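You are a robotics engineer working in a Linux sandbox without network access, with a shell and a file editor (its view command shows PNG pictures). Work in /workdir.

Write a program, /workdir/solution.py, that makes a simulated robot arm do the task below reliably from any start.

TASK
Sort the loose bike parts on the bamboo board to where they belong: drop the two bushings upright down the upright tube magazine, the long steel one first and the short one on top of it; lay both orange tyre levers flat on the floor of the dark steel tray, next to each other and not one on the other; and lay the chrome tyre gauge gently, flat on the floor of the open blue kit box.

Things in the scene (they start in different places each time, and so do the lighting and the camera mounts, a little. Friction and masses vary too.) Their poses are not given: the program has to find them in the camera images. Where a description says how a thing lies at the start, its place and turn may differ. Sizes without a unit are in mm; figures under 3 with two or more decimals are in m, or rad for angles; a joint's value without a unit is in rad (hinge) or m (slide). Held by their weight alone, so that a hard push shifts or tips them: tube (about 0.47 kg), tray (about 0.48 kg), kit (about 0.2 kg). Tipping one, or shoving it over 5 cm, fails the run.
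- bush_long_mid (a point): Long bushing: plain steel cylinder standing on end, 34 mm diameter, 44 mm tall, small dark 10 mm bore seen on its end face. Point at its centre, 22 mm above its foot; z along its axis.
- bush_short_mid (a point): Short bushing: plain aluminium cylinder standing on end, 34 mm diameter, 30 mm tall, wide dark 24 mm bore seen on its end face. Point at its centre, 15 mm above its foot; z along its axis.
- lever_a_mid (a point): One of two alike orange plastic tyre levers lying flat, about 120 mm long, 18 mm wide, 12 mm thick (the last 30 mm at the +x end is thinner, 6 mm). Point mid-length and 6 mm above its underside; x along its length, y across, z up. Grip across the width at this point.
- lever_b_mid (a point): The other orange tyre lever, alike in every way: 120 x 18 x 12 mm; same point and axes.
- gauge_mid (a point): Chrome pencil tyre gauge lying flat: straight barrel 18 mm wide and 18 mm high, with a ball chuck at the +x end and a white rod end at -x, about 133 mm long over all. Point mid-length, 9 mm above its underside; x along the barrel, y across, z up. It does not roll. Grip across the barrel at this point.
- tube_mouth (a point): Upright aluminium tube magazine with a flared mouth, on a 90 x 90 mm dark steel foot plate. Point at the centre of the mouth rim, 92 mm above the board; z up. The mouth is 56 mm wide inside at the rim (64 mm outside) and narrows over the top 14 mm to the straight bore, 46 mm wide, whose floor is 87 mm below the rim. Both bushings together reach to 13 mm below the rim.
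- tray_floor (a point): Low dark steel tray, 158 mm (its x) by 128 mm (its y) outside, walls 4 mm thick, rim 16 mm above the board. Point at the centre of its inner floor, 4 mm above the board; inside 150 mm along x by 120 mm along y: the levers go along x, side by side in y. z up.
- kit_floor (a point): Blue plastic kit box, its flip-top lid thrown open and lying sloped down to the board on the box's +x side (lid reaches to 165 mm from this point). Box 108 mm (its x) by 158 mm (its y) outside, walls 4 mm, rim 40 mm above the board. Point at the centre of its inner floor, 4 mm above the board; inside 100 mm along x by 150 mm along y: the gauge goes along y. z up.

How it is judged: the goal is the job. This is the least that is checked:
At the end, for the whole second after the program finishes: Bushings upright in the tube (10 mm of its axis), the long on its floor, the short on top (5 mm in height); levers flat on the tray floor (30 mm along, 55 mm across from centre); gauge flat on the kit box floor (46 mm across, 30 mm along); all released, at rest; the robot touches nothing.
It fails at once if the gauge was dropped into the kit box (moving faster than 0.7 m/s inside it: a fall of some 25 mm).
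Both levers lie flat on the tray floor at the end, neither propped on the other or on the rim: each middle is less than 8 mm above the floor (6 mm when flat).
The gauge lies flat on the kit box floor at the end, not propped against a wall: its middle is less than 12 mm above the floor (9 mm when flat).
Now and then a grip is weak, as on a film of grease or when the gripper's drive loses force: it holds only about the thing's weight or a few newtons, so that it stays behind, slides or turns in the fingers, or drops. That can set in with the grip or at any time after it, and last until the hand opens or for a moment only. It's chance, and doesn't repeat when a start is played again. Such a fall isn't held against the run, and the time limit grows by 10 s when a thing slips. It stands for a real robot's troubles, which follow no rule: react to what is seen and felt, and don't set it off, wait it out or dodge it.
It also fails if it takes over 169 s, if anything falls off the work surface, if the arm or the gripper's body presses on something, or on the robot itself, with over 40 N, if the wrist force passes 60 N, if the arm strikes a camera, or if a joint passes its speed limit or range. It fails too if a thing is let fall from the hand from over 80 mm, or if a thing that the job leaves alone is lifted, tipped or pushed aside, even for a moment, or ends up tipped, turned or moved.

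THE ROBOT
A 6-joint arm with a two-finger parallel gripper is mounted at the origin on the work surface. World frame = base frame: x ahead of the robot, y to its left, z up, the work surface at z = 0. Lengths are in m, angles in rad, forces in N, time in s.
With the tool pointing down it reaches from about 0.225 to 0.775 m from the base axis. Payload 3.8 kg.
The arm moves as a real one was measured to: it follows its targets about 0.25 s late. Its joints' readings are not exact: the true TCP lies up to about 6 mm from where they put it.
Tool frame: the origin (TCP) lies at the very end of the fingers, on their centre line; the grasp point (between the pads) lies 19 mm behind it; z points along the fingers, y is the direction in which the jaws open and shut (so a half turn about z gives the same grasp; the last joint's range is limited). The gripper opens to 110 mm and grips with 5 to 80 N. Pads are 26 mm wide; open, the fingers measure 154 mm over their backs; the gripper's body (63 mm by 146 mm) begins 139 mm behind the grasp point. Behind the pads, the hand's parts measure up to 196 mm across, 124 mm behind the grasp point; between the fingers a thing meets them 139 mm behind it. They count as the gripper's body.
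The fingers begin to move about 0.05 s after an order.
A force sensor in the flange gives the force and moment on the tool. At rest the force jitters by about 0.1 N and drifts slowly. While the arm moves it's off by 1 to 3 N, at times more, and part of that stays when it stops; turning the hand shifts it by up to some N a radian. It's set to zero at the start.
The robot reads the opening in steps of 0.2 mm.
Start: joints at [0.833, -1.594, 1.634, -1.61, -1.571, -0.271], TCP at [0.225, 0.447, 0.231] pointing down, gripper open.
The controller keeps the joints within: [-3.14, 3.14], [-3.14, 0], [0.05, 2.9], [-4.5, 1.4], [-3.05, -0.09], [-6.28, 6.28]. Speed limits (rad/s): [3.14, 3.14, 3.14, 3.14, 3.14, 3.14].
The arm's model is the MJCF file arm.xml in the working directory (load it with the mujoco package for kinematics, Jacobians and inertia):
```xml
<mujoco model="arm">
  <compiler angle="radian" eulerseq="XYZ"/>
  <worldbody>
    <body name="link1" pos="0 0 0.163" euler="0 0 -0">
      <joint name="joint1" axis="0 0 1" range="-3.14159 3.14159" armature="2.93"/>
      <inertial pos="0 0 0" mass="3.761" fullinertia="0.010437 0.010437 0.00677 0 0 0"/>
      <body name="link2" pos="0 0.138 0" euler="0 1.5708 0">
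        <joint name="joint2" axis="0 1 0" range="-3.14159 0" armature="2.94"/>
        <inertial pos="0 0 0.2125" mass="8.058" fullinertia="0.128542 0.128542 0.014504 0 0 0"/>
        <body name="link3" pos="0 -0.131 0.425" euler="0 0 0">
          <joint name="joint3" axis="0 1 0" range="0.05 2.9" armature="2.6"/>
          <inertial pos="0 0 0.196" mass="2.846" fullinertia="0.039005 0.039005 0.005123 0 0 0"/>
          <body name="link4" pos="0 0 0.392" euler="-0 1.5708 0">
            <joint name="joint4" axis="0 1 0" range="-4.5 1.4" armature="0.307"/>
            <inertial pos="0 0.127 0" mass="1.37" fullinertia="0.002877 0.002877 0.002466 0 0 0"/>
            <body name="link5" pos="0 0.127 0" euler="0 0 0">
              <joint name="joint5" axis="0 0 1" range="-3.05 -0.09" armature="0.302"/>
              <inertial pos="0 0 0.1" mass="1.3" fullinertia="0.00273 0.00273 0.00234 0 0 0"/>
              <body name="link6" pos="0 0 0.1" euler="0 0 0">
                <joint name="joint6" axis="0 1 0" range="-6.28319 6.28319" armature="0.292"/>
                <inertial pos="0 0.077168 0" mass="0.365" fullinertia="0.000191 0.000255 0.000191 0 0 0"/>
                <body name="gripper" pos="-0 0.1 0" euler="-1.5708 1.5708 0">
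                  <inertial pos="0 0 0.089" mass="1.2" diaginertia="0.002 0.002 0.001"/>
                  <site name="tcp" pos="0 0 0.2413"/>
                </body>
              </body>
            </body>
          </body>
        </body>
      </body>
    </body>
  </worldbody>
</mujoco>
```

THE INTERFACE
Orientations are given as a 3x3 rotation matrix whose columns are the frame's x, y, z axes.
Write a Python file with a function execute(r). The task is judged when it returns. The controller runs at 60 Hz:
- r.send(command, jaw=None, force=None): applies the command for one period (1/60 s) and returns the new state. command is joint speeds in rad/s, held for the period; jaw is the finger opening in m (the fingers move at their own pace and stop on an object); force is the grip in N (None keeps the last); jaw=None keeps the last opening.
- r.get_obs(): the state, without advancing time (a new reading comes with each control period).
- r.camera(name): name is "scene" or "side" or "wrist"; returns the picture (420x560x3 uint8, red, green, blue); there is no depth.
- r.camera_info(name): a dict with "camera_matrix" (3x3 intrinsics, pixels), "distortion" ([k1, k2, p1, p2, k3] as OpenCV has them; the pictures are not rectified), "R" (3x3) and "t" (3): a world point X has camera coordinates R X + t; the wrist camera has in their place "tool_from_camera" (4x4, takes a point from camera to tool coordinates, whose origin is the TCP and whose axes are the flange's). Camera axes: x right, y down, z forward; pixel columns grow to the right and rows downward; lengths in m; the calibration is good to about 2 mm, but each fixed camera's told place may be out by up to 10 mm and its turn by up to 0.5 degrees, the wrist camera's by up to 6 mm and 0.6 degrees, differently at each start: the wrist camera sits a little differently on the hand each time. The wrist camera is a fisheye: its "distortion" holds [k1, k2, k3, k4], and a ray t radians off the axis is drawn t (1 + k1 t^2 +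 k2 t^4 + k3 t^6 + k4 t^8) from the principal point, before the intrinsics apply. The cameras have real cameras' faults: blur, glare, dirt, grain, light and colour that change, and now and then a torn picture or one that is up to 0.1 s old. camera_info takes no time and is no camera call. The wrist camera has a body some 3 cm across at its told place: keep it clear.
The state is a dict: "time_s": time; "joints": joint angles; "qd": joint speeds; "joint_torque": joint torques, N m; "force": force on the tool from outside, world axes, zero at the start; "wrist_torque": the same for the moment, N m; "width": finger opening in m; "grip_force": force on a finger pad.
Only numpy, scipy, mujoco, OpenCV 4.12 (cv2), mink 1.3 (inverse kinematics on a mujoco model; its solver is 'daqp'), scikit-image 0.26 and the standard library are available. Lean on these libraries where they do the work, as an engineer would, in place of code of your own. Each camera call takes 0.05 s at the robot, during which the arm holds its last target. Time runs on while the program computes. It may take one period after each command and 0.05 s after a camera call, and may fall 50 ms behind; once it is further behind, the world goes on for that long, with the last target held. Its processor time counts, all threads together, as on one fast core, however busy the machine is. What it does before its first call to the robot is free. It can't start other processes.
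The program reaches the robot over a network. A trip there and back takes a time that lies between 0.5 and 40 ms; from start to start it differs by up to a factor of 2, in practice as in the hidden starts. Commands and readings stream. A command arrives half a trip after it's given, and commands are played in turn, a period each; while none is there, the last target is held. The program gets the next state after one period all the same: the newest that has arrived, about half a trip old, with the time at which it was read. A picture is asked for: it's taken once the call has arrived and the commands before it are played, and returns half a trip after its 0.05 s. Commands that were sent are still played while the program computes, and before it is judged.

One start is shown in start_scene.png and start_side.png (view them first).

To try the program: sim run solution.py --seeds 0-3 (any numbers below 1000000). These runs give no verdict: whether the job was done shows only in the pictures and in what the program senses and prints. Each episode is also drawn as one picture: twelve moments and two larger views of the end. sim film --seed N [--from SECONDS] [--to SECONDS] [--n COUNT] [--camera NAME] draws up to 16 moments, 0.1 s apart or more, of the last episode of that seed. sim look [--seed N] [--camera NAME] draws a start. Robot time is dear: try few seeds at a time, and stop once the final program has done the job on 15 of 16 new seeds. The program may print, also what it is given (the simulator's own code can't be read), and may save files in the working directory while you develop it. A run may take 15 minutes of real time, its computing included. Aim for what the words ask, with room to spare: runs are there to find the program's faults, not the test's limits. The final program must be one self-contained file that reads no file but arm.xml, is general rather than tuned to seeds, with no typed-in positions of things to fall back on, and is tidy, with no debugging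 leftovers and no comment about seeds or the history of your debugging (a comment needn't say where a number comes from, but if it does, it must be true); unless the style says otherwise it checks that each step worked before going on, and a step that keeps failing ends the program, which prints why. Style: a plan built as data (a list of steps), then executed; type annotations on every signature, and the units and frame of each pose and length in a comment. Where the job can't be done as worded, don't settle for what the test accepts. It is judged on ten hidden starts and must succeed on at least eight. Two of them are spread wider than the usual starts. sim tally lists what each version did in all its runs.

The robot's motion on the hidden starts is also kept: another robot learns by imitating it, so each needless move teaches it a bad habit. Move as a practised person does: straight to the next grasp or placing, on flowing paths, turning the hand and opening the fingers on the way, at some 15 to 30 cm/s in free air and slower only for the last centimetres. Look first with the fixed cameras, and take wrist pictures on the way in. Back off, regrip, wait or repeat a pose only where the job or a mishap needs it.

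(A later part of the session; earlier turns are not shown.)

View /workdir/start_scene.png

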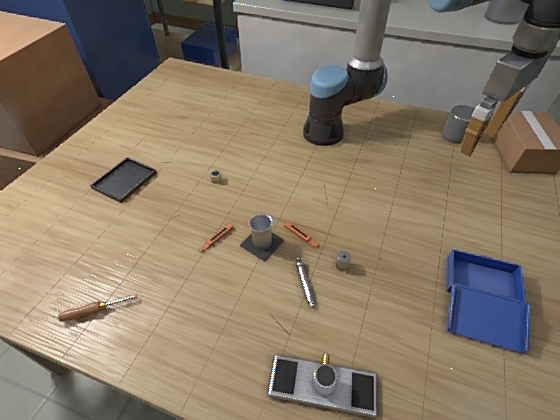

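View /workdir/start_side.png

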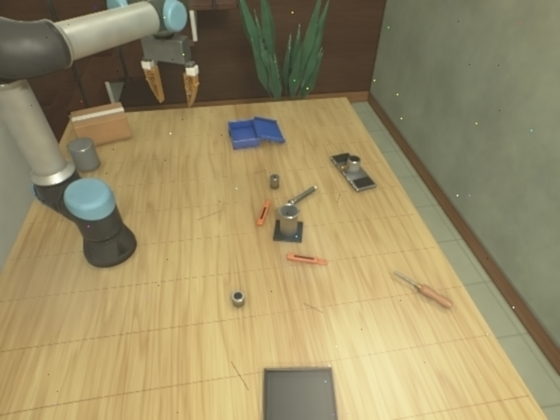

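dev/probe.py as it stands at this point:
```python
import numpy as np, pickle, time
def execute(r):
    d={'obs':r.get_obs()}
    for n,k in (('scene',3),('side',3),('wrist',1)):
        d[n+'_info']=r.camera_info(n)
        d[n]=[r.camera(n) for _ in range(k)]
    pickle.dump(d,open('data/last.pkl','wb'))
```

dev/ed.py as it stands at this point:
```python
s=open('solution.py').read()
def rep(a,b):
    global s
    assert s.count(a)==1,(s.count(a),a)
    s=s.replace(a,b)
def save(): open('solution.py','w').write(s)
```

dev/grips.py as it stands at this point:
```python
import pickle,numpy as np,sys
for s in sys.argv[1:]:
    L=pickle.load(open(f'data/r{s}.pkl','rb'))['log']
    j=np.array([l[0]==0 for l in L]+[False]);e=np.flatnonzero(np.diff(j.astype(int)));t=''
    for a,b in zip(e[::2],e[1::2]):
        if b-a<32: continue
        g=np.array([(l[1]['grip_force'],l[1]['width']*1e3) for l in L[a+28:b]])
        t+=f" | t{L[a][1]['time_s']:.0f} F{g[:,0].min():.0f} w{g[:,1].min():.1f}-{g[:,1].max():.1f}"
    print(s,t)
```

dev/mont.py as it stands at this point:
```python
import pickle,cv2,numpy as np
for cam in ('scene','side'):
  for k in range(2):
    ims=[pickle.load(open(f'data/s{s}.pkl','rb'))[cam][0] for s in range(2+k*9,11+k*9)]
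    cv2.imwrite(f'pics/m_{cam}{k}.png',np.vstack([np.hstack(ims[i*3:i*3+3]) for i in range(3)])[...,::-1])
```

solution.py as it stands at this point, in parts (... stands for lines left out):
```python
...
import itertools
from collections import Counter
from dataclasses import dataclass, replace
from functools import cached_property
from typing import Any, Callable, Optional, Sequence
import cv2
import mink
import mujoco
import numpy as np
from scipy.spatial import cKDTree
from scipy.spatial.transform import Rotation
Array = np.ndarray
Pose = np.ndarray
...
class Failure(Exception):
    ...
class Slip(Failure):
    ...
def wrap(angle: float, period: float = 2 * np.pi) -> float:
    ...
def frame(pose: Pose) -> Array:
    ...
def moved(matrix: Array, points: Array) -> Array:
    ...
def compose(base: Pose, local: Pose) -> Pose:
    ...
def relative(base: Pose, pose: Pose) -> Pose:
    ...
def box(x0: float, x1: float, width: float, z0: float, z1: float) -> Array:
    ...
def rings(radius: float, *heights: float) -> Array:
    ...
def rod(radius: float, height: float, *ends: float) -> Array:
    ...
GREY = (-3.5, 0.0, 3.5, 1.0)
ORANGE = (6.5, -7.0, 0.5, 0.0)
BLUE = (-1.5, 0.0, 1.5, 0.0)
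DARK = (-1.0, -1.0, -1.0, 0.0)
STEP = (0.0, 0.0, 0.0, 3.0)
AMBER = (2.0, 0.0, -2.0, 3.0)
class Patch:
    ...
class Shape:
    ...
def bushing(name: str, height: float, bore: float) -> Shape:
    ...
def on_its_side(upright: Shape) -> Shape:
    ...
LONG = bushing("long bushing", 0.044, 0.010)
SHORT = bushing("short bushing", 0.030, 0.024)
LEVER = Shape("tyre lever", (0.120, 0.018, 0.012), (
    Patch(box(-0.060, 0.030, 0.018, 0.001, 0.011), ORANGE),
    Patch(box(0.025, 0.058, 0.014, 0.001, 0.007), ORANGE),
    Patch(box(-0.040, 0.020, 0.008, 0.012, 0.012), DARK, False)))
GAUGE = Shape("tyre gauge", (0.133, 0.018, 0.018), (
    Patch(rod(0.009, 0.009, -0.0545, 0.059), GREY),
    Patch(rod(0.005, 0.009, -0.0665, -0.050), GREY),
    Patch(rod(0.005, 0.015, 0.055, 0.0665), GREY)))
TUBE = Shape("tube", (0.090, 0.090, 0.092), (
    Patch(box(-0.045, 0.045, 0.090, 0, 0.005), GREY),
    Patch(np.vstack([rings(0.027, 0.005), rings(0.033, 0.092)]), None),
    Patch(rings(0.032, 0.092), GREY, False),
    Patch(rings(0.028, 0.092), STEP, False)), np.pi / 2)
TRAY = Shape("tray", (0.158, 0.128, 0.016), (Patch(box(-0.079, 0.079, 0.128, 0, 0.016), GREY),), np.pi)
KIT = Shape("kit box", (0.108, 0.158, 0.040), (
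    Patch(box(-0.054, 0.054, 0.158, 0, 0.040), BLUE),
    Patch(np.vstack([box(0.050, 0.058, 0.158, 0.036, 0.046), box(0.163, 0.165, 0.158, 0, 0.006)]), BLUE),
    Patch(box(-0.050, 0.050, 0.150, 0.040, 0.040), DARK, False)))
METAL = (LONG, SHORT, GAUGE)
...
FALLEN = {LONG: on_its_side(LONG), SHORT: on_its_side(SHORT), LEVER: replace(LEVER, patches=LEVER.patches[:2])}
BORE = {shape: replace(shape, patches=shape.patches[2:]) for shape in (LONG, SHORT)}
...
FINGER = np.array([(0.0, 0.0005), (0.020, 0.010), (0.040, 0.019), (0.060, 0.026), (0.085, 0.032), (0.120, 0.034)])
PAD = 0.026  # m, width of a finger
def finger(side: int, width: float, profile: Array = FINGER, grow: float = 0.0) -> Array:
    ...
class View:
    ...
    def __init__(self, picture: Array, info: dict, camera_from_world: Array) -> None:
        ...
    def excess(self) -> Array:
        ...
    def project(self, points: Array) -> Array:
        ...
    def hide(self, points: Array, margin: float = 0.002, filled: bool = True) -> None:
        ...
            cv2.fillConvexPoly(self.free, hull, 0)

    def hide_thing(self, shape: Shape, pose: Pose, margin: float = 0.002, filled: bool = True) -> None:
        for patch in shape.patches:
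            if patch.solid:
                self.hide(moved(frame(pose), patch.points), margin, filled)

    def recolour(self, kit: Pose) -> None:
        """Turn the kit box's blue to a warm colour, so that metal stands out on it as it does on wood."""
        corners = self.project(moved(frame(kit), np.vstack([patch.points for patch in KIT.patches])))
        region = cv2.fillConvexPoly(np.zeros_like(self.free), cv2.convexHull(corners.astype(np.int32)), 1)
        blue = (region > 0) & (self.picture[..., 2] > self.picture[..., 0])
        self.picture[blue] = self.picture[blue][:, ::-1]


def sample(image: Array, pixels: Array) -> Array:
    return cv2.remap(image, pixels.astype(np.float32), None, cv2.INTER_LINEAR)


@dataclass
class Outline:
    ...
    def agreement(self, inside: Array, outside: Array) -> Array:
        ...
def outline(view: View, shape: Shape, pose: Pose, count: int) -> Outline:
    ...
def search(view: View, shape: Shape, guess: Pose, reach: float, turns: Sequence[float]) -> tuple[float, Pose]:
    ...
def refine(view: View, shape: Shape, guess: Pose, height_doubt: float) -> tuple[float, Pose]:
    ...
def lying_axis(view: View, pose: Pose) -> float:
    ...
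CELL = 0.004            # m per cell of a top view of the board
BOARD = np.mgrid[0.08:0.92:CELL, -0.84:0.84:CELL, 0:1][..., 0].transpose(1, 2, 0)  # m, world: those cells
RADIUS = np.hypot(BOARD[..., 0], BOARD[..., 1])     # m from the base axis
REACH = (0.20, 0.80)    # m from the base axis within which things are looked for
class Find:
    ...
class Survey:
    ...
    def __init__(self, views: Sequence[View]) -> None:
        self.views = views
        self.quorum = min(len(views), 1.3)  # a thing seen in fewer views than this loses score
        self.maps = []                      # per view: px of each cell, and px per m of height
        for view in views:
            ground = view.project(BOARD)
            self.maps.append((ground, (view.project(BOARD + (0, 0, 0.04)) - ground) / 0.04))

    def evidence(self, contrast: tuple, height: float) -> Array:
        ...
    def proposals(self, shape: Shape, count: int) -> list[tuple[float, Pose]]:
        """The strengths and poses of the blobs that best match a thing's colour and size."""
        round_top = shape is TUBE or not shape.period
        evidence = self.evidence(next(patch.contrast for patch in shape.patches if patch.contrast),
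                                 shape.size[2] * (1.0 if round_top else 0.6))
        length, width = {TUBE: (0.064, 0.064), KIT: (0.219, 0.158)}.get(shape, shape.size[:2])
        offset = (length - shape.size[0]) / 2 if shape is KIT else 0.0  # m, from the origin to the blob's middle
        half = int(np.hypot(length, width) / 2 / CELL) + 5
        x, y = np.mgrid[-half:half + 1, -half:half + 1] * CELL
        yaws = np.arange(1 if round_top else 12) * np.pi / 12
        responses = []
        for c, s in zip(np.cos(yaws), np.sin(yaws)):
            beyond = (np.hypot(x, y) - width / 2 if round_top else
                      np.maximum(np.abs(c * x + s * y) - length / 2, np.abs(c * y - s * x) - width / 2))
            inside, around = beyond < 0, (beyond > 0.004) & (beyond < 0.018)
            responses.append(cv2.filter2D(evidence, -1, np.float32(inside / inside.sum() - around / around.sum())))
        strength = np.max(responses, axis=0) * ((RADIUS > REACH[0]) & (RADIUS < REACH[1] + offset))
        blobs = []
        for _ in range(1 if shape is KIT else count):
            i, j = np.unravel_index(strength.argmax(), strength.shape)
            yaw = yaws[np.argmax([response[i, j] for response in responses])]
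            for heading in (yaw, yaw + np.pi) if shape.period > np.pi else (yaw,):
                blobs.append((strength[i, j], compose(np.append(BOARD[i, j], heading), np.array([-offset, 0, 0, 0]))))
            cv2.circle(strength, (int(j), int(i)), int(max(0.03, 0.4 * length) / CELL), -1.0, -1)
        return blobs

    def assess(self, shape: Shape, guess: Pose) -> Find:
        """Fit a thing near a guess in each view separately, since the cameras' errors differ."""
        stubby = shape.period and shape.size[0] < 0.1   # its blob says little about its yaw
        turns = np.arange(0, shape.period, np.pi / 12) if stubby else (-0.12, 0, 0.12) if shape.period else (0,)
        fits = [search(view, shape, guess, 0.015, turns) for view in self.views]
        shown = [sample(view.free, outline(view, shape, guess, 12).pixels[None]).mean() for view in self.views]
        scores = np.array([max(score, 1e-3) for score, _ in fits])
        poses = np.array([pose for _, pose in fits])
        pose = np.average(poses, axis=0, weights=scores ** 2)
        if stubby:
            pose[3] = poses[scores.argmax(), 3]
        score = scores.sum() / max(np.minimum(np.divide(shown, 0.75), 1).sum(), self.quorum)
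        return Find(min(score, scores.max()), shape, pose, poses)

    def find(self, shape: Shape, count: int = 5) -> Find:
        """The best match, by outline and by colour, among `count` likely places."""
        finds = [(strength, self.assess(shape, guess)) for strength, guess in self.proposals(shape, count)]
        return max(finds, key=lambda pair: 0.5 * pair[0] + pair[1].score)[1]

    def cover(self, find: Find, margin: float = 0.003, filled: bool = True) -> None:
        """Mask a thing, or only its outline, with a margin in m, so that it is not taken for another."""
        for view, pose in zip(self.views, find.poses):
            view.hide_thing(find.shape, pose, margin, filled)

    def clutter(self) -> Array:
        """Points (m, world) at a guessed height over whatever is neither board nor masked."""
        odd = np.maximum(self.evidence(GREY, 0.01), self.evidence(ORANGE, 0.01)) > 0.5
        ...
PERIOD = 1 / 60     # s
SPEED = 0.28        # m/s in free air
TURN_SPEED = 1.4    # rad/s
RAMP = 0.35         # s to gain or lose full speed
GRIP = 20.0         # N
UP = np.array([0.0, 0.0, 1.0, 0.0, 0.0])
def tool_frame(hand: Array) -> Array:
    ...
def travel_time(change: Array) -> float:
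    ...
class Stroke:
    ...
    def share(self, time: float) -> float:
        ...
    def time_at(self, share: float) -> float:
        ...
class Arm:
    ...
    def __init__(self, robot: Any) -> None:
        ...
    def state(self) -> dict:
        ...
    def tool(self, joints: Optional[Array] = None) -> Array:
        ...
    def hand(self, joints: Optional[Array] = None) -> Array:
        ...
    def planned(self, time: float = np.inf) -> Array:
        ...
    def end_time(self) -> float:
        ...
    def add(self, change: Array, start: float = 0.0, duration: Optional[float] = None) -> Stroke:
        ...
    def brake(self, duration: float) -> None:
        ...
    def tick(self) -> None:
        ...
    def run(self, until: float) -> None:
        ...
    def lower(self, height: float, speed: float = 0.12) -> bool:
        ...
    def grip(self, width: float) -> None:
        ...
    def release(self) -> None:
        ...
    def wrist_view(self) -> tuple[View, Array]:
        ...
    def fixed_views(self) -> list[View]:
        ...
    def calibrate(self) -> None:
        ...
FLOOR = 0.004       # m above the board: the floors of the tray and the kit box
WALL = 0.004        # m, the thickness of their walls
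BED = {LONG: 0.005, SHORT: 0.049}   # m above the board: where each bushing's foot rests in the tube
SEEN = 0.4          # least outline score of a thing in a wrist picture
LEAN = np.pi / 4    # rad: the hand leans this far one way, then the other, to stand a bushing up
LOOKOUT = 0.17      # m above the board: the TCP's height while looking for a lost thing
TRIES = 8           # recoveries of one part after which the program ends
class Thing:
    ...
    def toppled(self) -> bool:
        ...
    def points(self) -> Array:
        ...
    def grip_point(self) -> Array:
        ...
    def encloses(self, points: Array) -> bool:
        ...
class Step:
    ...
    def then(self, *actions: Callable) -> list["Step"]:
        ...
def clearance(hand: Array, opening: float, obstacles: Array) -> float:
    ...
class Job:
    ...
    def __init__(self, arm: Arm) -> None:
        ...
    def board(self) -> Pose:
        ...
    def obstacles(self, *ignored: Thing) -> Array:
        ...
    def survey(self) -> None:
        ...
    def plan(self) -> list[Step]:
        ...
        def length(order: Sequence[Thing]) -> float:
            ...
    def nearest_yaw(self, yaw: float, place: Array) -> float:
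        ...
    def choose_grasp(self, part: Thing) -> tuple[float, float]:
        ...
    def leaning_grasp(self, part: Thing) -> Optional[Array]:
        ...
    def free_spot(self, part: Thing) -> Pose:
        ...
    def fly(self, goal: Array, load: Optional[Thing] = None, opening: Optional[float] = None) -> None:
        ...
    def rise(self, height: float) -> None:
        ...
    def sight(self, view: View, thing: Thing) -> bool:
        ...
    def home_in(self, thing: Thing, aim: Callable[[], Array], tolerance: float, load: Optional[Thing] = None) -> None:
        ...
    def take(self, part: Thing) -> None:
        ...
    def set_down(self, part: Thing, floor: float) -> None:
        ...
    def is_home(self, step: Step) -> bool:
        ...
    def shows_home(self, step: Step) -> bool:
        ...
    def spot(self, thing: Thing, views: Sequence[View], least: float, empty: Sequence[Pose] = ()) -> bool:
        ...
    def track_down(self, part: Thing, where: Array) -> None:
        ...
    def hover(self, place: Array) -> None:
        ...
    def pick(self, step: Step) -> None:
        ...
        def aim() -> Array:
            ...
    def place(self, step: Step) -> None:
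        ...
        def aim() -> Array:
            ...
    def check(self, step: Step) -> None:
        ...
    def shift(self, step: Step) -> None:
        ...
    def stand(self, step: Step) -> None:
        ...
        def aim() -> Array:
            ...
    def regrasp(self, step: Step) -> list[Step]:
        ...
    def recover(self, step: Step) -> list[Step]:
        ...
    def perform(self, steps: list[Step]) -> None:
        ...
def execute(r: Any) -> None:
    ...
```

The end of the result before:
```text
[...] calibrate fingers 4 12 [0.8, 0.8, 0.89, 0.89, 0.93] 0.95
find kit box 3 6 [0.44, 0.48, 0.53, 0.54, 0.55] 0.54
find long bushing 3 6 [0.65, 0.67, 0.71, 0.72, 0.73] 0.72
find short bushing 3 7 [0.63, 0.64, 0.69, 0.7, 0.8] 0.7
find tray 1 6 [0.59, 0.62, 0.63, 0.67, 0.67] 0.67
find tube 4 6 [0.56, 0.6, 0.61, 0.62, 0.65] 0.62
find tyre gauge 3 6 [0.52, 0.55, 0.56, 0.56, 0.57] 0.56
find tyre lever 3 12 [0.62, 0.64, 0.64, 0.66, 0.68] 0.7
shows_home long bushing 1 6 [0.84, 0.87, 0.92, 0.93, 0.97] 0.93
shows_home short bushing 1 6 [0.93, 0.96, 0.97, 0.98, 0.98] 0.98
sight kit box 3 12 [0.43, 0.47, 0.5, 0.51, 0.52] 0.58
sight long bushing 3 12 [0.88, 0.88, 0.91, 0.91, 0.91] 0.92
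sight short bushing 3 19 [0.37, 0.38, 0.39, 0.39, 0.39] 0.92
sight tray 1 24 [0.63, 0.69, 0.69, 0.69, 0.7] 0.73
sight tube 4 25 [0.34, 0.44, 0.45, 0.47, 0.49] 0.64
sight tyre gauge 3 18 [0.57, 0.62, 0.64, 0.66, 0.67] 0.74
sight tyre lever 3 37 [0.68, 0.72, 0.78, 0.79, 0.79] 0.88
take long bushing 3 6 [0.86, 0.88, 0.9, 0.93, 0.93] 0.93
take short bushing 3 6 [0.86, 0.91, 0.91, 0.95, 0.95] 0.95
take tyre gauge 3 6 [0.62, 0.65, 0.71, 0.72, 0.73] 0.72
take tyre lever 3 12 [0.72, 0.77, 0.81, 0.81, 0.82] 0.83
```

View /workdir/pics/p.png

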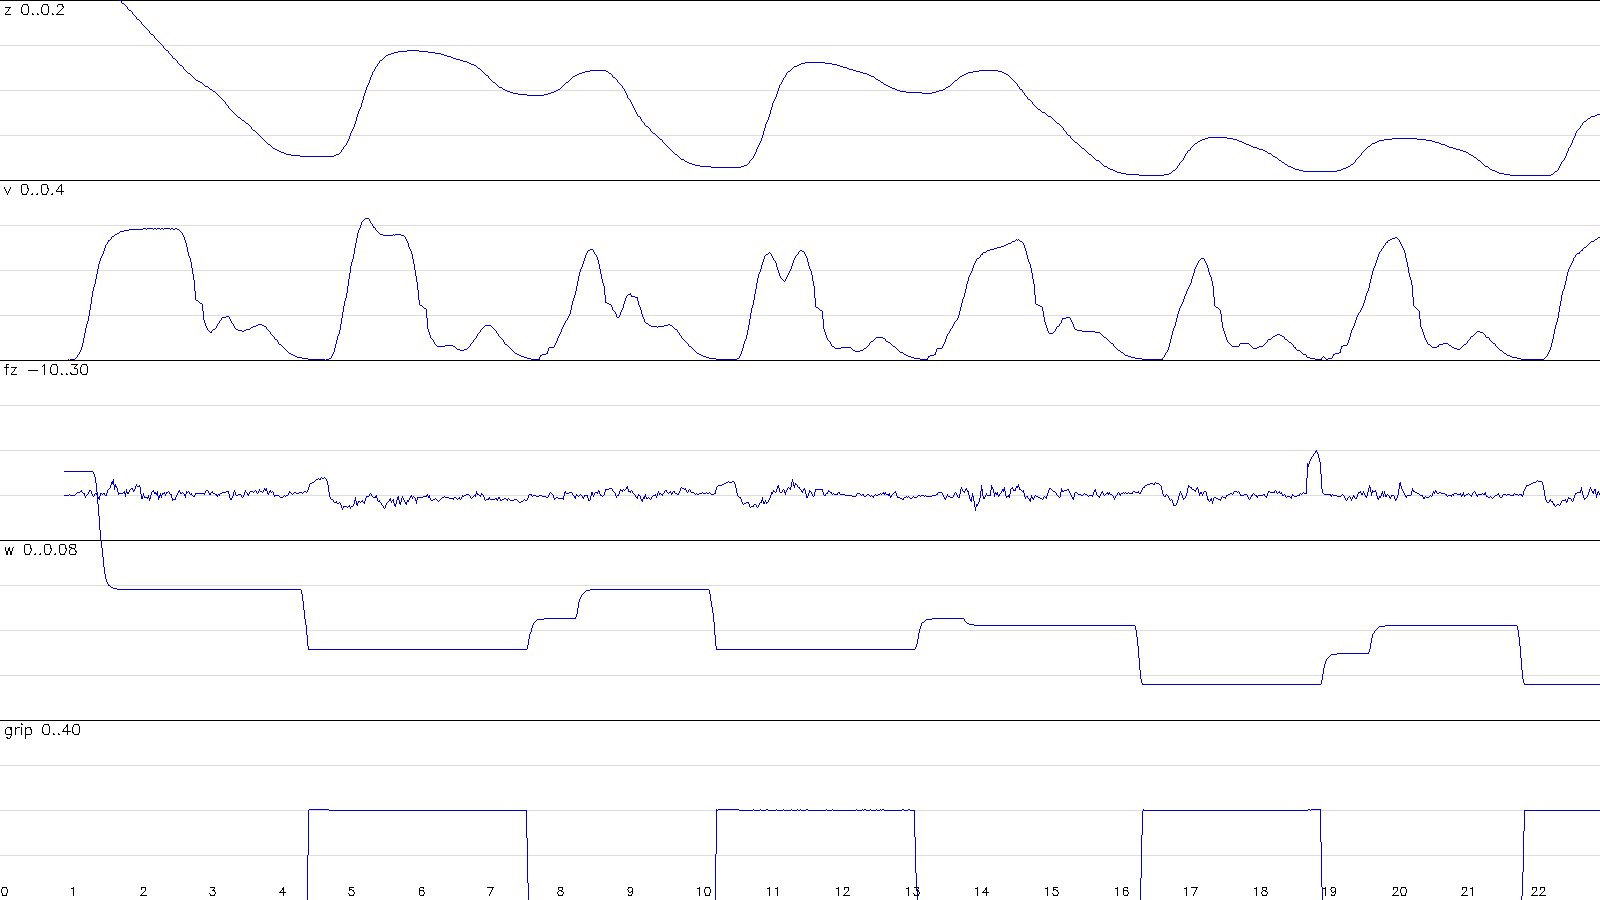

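```bash
cd /workdir; grep -E "find|short|sight (kit|tube|long|tyre g)" data/out_103.txt | cut -c1-90; grep -h "sight tube" data/out_10[0-5].txt | cut -c1-80; python - <<'E'
import pickle,cv2,numpy as np
A=pickle.load(open('data/r103.pkl','rb'))['pics']
P=A[2:4]+[p for p in A if p[0]=='wrist' and 31<p[2]['time_s']<34.5][::4][:2]
cv2.imwrite('pics/w.png',np.vstack([np.hstack([p[1] for p in P[i:i+2]]) for i in(0,2)])[...,::-1])
E
```

View /workdir/pics/w.png

```text
        find kit box 3 0.44 [ 638.5 -120.8    0.   167.4]
        find tray 1 0.59 [ 408.4 -385.     0.   141.8]
        find tube 4 0.56 [520.  337.5   0.  261.8]
        find tyre lever 3 0.68 [ 504.2  -88.2    0.  4047. ]
        find tyre lever 3 0.62 [ 506.4  110.2    0.  3489. ]
        find short bushing 3 0.64 [764.8 -10.8   0.    0. ]
        find long bushing 3 0.74 [ 543.2 -305.9    0.     0. ]
        find tyre gauge 3 0.52 [ 642.1  228.6    0.  5181.1]
        sight long bushing 3 0.88 [ 544.9 -316.2    0.     0. ]
        sight long bushing 3 0.88 [ 545.4 -316.4    0.     0. ]
        sight tube 4 0.66 [524.8 340.3   0.  224.6]
        sight tube 4 0.76 [525.3 341.    0.  218.7]
        sight tyre gauge 3 0.67 [ 657.7  205.6    0.1 8375.9]
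        sight tyre gauge 3 0.71 [ 658.4  205.     0.1 8366.3]
        sight kit box 3 0.65 [ 643.6 -117.3    0.1  117.5]
        sight kit box 3 0.59 [ 643.2 -117.3    0.1  124.8]
        sight tyre gauge 3 0.77 [ 643.3 -117.5    4.  7979.2]
    29.18 choose_grasp short bushing open 0.058 level 0.0
        sight short bushing 3 0.38 [782.6 -37.8  -0.    0. ]
        sight short bushing 3 0.37 [783.4 -37.7  -0.    0. ]
        sight short bushing 3 0.39 [783.5 -36.4   0.   -0. ]
        sight short bushing 3 0.39 [783.2 -36.3   0.   -0. ]
        sight short bushing 3 0.39 [783.2 -36.3   0.   -0. ]
        sight short bushing 3 0.39 [783.2 -36.1   0.   -0. ]
    Recovering from the pick of the short bushing: the wrist camera cannot pin down the sh
        find short bushing 3 0.69 [445.  -4.   0.   0.]
        sight short bushing 3 0.79 [446.3  -5.   -0.    0. ]
    34.27 choose_grasp short bushing open 0.058 level 0.0
        sight short bushing 3 0.92 [446.1  -2.2  -0.   -0. ]
        sight short bushing 3 0.92 [445.5  -2.1  -0.   -0. ]
        take short bushing 3 0.86 [445.4  -2.2   0.   -0. ]
        sight tube 4 0.44 [526.3 342.2  -0.  224.8]
        sight tube 4 0.59 [526.6 342.3  -0.  219.6]
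        shows_home short bushing 1 0.96 [522.9 345.8  49.    0. ]
        sight tube 4 0.58 [ 495.7  462.    -0.9 1309.8]
        sight tube 4 0.56 [ 496.1  461.9   -0.9 1291.8]
        sight tube 4 0.64 [ 496.4  461.8   -0.8 1306.1]
        sight tube 4 0.52 [ 496.4  461.8   -0.6 1298.7]
        sight tube 4 0.8 [568.4 363.    0.   71.4]
        sight tube 4 0.71 [568.5 362.5   0.   68.6]
        sight tube 4 0.77 [568.2 362.2   0.   70.5]
        sight tube 4 0.68 [568.8 362.9   1.4  67.6]
        sight tube 4 0.66 [ 700.4   87.4    0.  -110.6]
        sight tube 4 0.6 [ 700.9   86.9    0.  -109.7]
        sight tube 4 0.75 [ 700.6   86.5    0.  -115.6]
        sight tube 4 0.57 [ 701.1   86.9    0.  -111.5]
        sight tube 4 0.66 [524.8 340.3   0.  224.6]
        sight tube 4 0.76 [525.3 341.    0.  218.7]
        sight tube 4 0.44 [526.3 342.2  -0.  224.8]
        sight tube 4 0.59 [526.6 342.3  -0.  219.6]
        sight tube 4 0.34 [ 425.1 -316.1   -0.  1126.7]
        sight tube 4 0.49 [ 412.3 -343.7    0.  1350.3]
        sight tube 4 0.47 [ 412.2 -343.8    0.  1348.3]
        sight tube 4 0.45 [ 412.6 -343.5    0.  1344.5]
        sight tube 4 0.49 [ 412.2 -344.4    0.1 1352.5]
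        sight tube 4 0.78 [ 694.  -127.3    0.    17.8]
        sight tube 4 0.69 [ 694.3 -127.7    0.    14.3]
        sight tube 4 0.65 [ 694.  -126.9   -0.    18. ]
        sight tube 4 0.64 [ 694.3 -127.3    0.    11.6]
```

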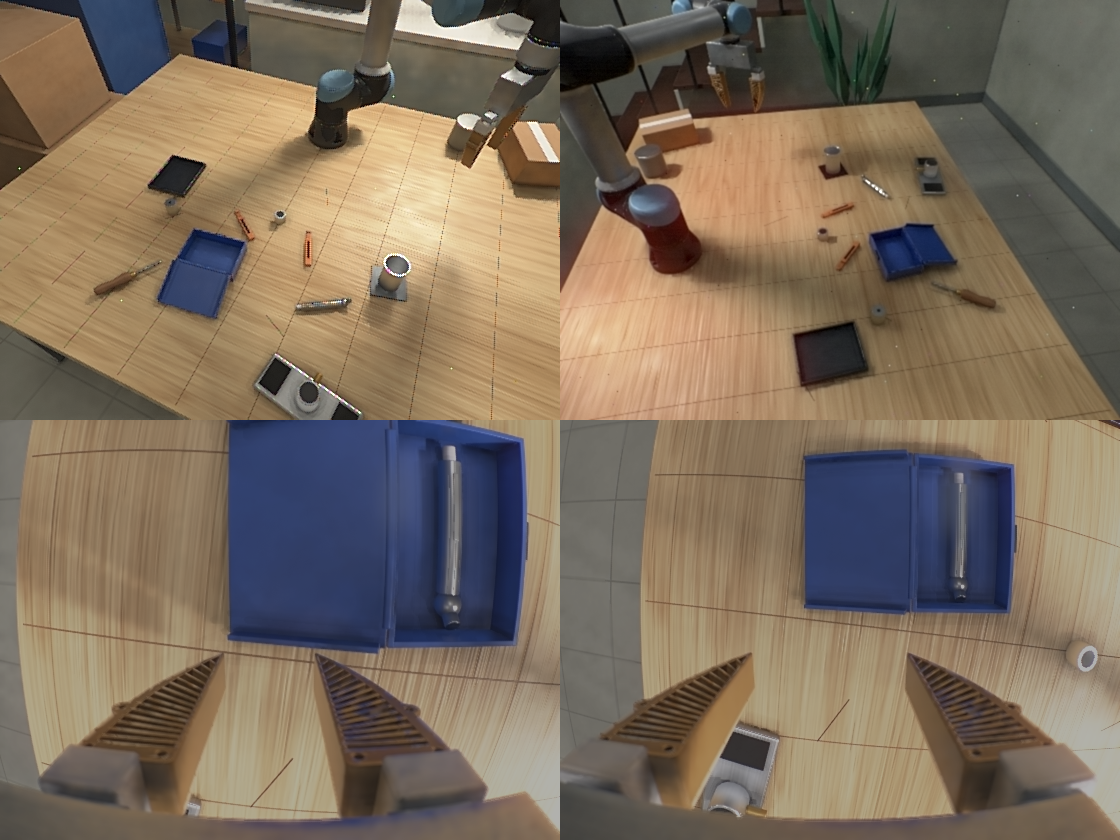

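```bash
cd /workdir; cat > dev/probe.py <<'E'
import numpy as np, pickle, time
def execute(r):
    P=[(n,r.camera(n),r.get_obs()) for n in('wrist','wrist','scene','side')]
    pickle.dump(dict(pics=P,info={n:r.camera_info(n) for n in('wrist','scene','side')}),open('data/q%d.pkl'%time.time_ns(),'wb'))
E
sim run dev/probe.py --seeds 200-247 | tail -1
cat > dev/t4.py <<'E'
import sys,pickle,time,glob;sys.path.insert(0,'.')
from solution import *
F=[f'data/r{s}.pkl' for s in range(100,106)]+sorted(glob.glob('data/q*.pkl'))+[f'data/s{s}.pkl' for s in range(20)]
found=[];cv=Survey.cover
def c(s,f,*a,**k):found.append((s,f));cv(s,f,*a,**k)
Survey.cover=c;out=[];res={}
for n,f in enumerate(F):
    d=pickle.load(open(f,'rb'))
    if 'pics' not in d:d=dict(pics=[(c,d[c][0],d['obs']) for c in('wrist','scene','side')],info={c:d[c+'_info'] for c in('wrist','scene','side')})
    class R:
        def get_obs(s):return d['pics'][0][2]
        def camera_info(s,n):return d['info'][n]
        def camera(s,n):return next(p[1] for p in d['pics'] if p[0]==n)
    found.clear();j=Job(Arm(R()));j.arm.calibrate();t=time.process_time()
    try:j.survey()
    except Failure as e:print(n,e)
    t=time.process_time()-t
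    fs=[x[1] for x in found[-8:]];S=found[-1][0];D=np.array([x.poses[0,:2]-x.poses[1,:2] for x in fs]);e=np.linalg.norm(D-np.median(D,0),axis=1)*1e3
    bad=[f'{x.shape.name} s{x.score:.2f} e{k:.0f} r{np.hypot(*x.pose[:2]):.2f}' for x,k in zip(fs,e) if k>14 or x.score<.45 or not .41<np.hypot(*x.pose[:2])<.735]
    if bad or str(n) in sys.argv:
        print(n,round(t,2),(np.median(D,0)*1e3).round(),bad);row=[]
        for k,(v,cn) in enumerate(zip(S.views,('scene','side'))):
            im=cv2.resize(R().camera(cn),None,fx=1.4,fy=1.4)
            for x in fs:
                for u in outline(v,x.shape,x.poses[k],40).pixels:cv2.circle(im,tuple((u*1.4+.2).round().astype(int)),0,(255,0,0) if x.shape is LONG else(0,255,0),-1)
            row.append(im[150:,100:720] if k==0 else im[150:,260:600])
        im=np.hstack(row);cv2.putText(im,str(n),(5,25),0,.9,(255,255,255),2)
        if len(sys.argv)==1 or str(n) in sys.argv:out.append(im)
out=out[:8];out+=out[:len(out)%2]
if out:cv2.imwrite('pics/w.png',np.vstack([np.hstack(out[i:i+2]) for i in range(0,len(out),2)])[...,::-1])
E
OPENBLAS_NUM_THREADS=1 python dev/t4.py; grep "find tube" data/out_104.txt
```

View /workdir/pics/w.png

```text
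48 run
3 0.6 [ 10. -16.] ['kit box s0.44 e5 r0.65', 'short bushing s0.64 e28 r0.76', 'tyre gauge s0.52 e36 r0.68']
7 0.58 [  0. -15.] ['tray s0.55 e17 r0.61', 'tyre gauge s0.62 e31 r0.69']
8 0.6 [ -3. -15.] ['kit box s0.45 e9 r0.69']
9 0.6 [ 7. -9.] ['kit box s0.45 e3 r0.57', 'tray s0.55 e15 r0.66', 'tyre gauge s0.49 e16 r0.71']
13 0.56 [-6. -6.] ['kit box s0.45 e13 r0.67']
20 0.59 [  6. -21.] ['kit box s0.42 e21 r0.65']
21 0.59 [ 2. -6.] ['tube s0.64 e15 r0.70']
22 0.62 [13. 15.] ['tyre gauge s0.50 e14 r0.54']
28 the fixed cameras do not show the kit box
28 2.34 [ 5. -2.] ['kit box s0.19 e20 r0.65', 'tyre lever s0.55 e14 r0.46']
35 the fixed cameras do not show the kit box
35 2.32 [ 3. -3.] ['kit box s0.22 e30 r0.57']
40 0.6 [ 5. 18.] ['tube s0.43 e3 r0.66']
41 0.58 [ 2. -6.] ['tyre lever s0.52 e25 r0.62']
42 0.56 [9. 2.] ['kit box s0.44 e8 r0.68', 'tray s0.63 e18 r0.58', 'tube s0.61 e17 r0.70']
43 the fixed cameras do not show the kit box
43 2.15 [6. 3.] ['kit box s0.21 e30 r0.67', 'tyre gauge s0.62 e12 r0.76']
44 the fixed cameras do not show the kit box
44 1.94 [ 9. -2.] ['kit box s0.25 e7 r0.55', 'tyre lever s0.54 e20 r0.70']
45 0.51 [-2.  0.] ['tray s0.61 e14 r0.71']
47 0.51 [ 0. -9.] ['kit box s0.43 e4 r0.69']
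50 0.56 [ -9. -15.] ['kit box s0.39 e8 r0.64']
54 0.6 [-8. -2.] ['tyre lever s0.52 e17 r0.61']
56 0.57 [-8.  0.] ['tube s0.66 e19 r0.71']
58 0.55 [-5. -2.] ['long bushing s0.61 e19 r0.68']
64 0.57 [  5. -10.] ['kit box s0.40 e11 r0.69']
69 0.55 [3. 3.] ['tray s0.54 e15 r0.65']
70 0.56 [ 6. 13.] ['tube s0.44 e8 r0.71']
71 0.53 [13.  3.] ['tray s0.60 e15 r0.54']
        find tube 4 0.61 [ 410.8 -337.1    0.  1309. ]
```

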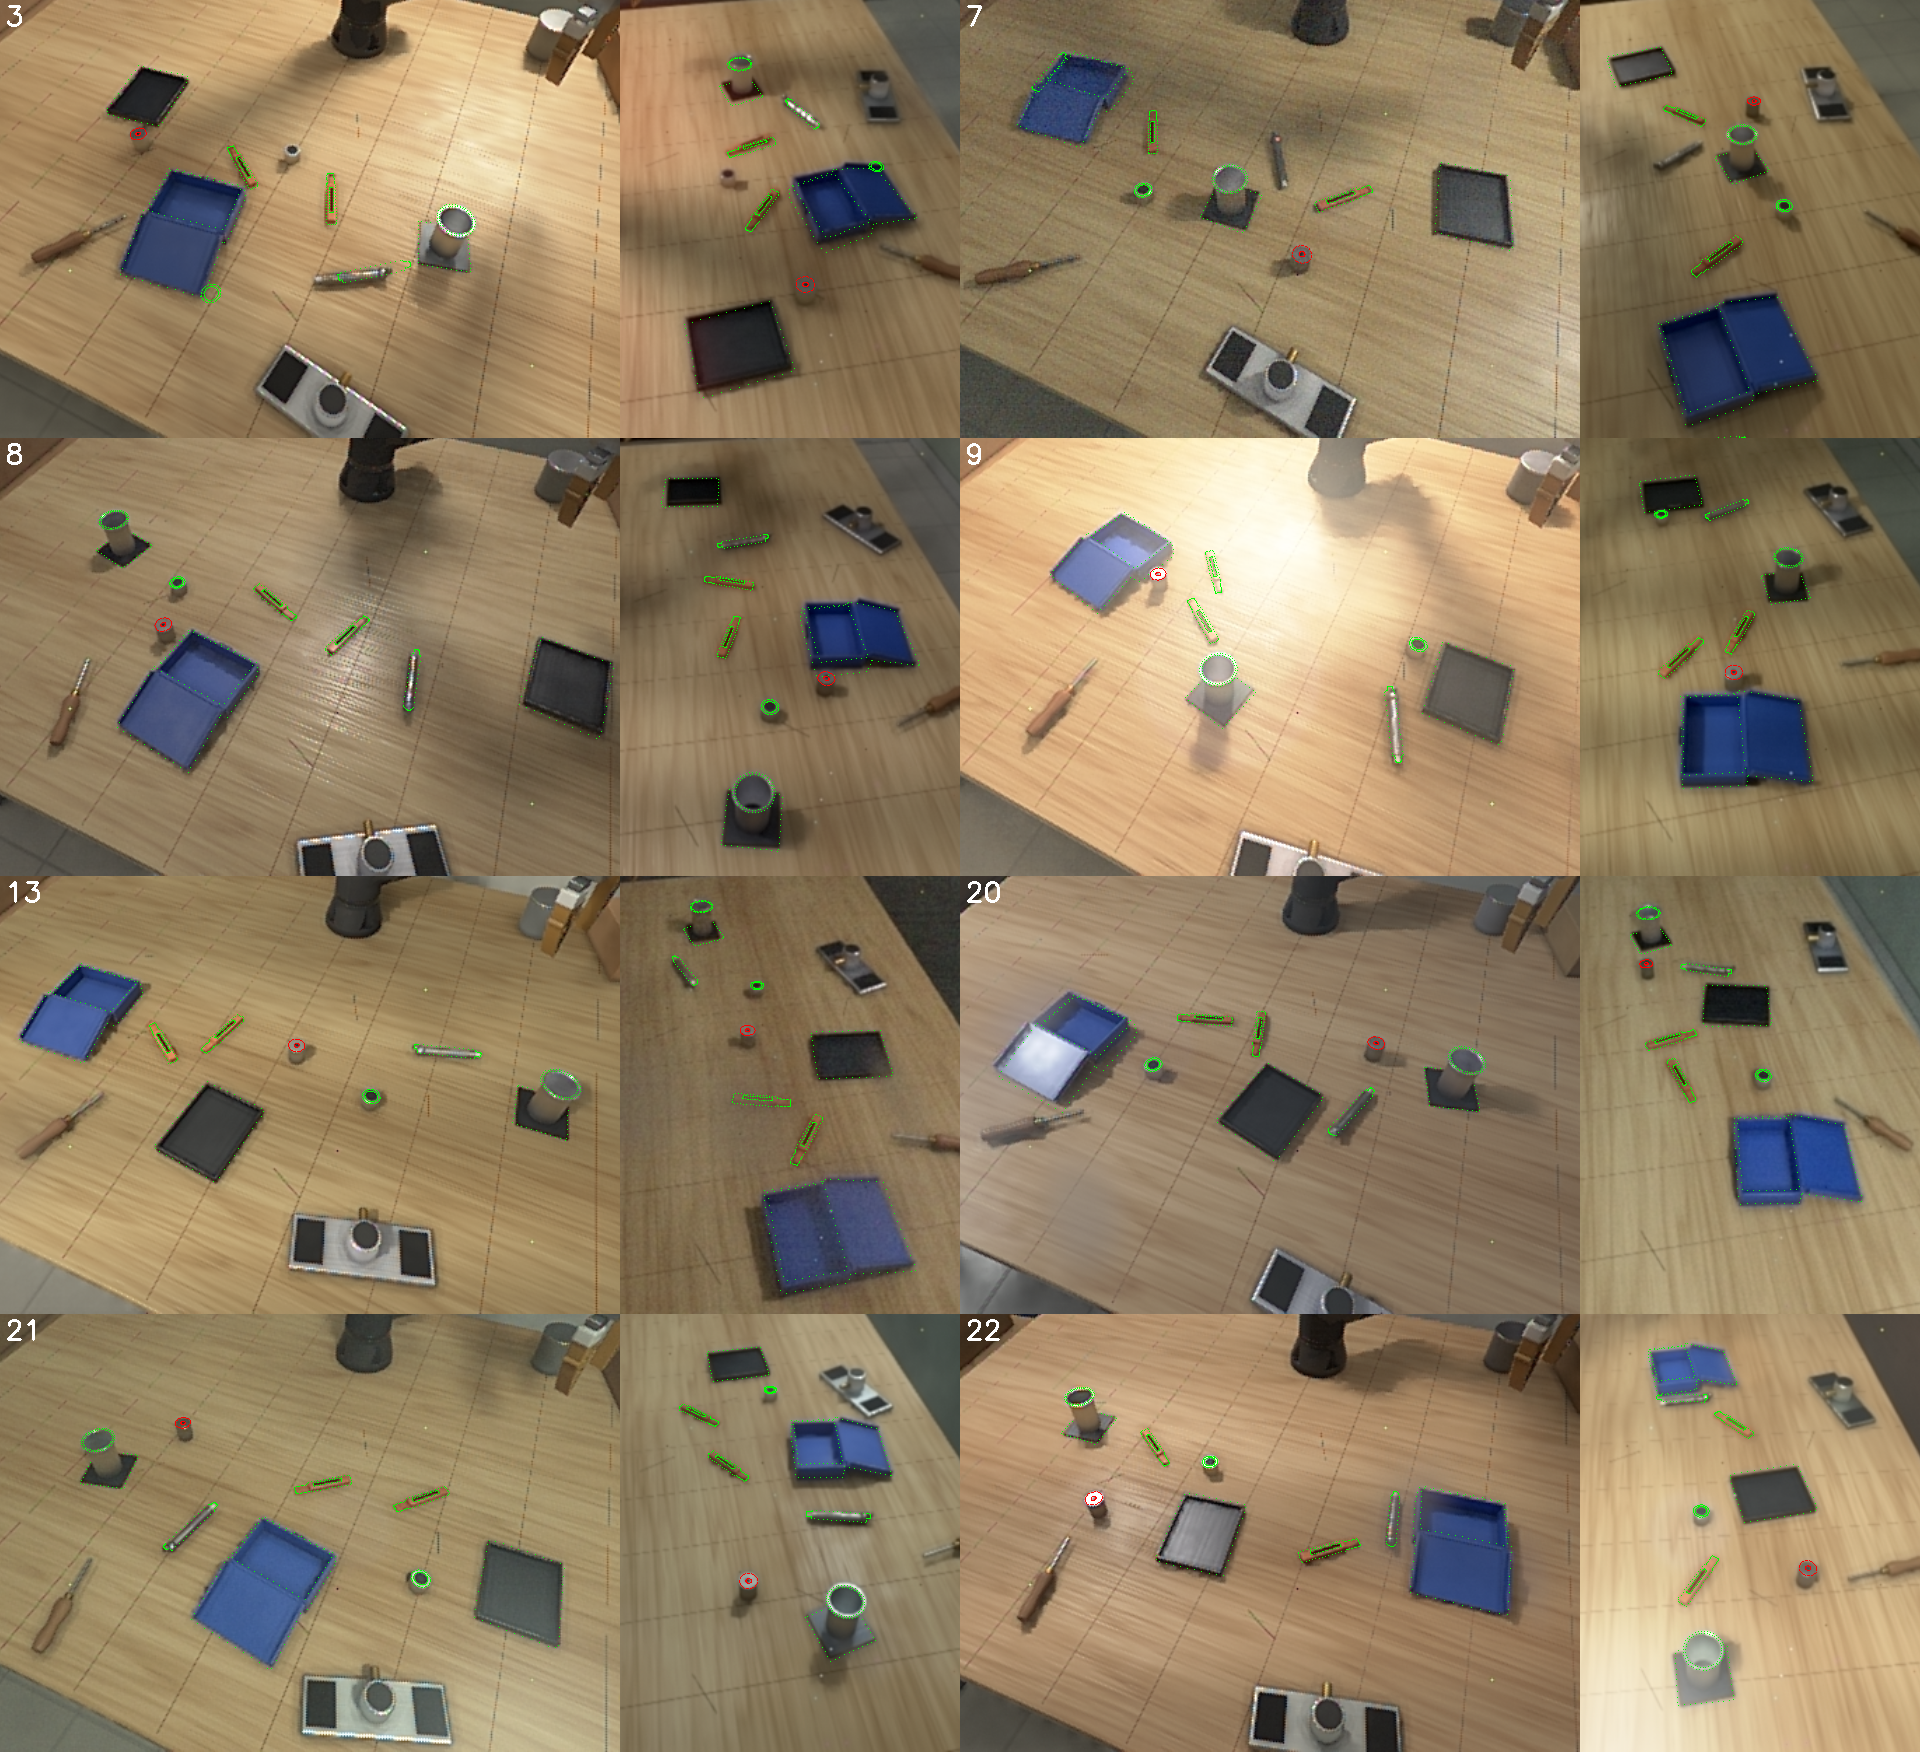

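```bash
cd /workdir; PYTHONPATH=dev python - <<'E'
import ed
from ed import *
s=ed.s
rep(s[s.index("    def assess("):s.index("        shown = [sample")],'''    def assess(self, shape: Shape, guess: Pose, reach: float = 0.015) -> Find:
        """Fit a thing within `reach` m of a guess, in each view separately since the cameras' errors differ."""
        stubby = shape.period and shape.size[0] < 0.1   # its blob says little about its yaw
        steps = 4 if shape in (KIT, TRAY) else 1 if shape.period else 0
        turns = np.arange(0, shape.period, np.pi / 12) if stubby else np.arange(-steps, steps + 1) * 0.09
        fits = [search(view, shape, guess, reach, turns) for view in self.views]
        if shape in (KIT, TRAY):
            fits = [refine(view, shape, pose, 1e-5) for view, (_, pose) in zip(self.views, fits)]
''')
rep(s[s.index("        finds = [(strength, self.assess"):s.index("    def cover(")],'''        reach = {KIT: 0.045, TRAY: 0.021}.get(shape, 0.015)     # m
        finds = [(strength, self.assess(shape, guess, reach)) for strength, guess in self.proposals(shape, count)]
        best = max(finds, key=lambda pair: 0.5 * pair[0] + pair[1].score)[1]
        return max((self.assess(shape, pose, 0.021) for pose in best.poses), key=lambda find: find.score)

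''')
rep("1 if shape is KIT else count","{KIT: 1, TRAY: 3}.get(shape, count)")
rep(s[s.index("    def recolour("):s.index("def sample(")],'''    def blue(self, kit: Pose) -> Array:
        """A mask of the blue pixels on and around the kit box."""
        corners = self.project(moved(frame(kit), box(-0.075, 0.185, 0.2, 0, 0.05))).clip(-2000, 2000)
        region = cv2.fillConvexPoly(np.zeros_like(self.free), cv2.convexHull(corners.astype(np.int32)), 1)
        return (region > 0) & (self.picture[..., 2] > 1.15 * self.picture[..., 0])

    def recolour(self, kit: Pose) -> None:
        """Turn the kit box's blue to a warm colour, so that metal stands out on it as it does on wood."""
        blue = self.blue(kit)
        self.picture[blue] = self.picture[blue][:, ::-1]


''')
rep('''            view.hide_thing(find.shape, pose, margin, filled)
''','''            view.hide_thing(find.shape, pose, margin, filled)
            if find.shape is KIT and filled:
                blue = cv2.erode(np.uint8(view.blue(pose)), np.ones((3, 3)))
                view.free[cv2.dilate(blue, np.ones((7, 7))) > 0] = 0
''')
rep("min(len(views), 1.3)","min(len(views), 1.4)")
save()
E
OPENBLAS_NUM_THREADS=1 python dev/t4.py
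```

```text
0 0.86 [6. 9.] ['tube s0.67 e15 r0.67']
7 0.82 [  0. -19.] ['tray s0.61 e31 r0.62']
13 0.83 [-5. -7.] ['kit box s0.47 e14 r0.67']
18 0.86 [-14.  16.] ['tyre lever s0.58 e26 r0.47', 'tyre gauge s0.59 e14 r0.67']
21 0.89 [ 2. -6.] ['tube s0.64 e15 r0.70']
28 0.92 [ 5. -5.] ['kit box s0.32 e20 r0.71', 'tyre lever s0.56 e17 r0.46']
35 0.88 [ 3. -3.] ['kit box s0.28 e3 r0.61']
41 0.89 [ 3. -6.] ['tyre lever s0.54 e28 r0.62']
42 0.91 [9. 3.] ['kit box s0.43 e9 r0.68', 'tube s0.61 e15 r0.70']
43 the fixed cameras do not show the kit box
43 3.35 [7. 3.] ['kit box s0.25 e25 r0.68', 'short bushing s0.77 e21 r0.67']
44 0.86 [ 9. -5.] ['kit box s0.30 e4 r0.56', 'tyre lever s0.56 e28 r0.70']
47 0.89 [ 2. -9.] ['tray s0.44 e18 r0.63']
54 0.86 [-7.  0.] ['tyre lever s0.52 e16 r0.61']
56 0.83 [-7. -2.] ['tray s0.55 e14 r0.57', 'tube s0.67 e20 r0.71']
57 0.85 [-0. 10.] ['tray s0.30 e4 r0.66', 'tyre gauge s0.64 e18 r0.62']
58 0.86 [-5.  0.] ['long bushing s0.86 e19 r0.68']
67 0.88 [3. 0.] ['tyre lever s0.62 e15 r0.46']
70 0.9 [ 6. 21.] ['tube s0.45 e6 r0.70', 'tyre gauge s0.57 e15 r0.47']
```

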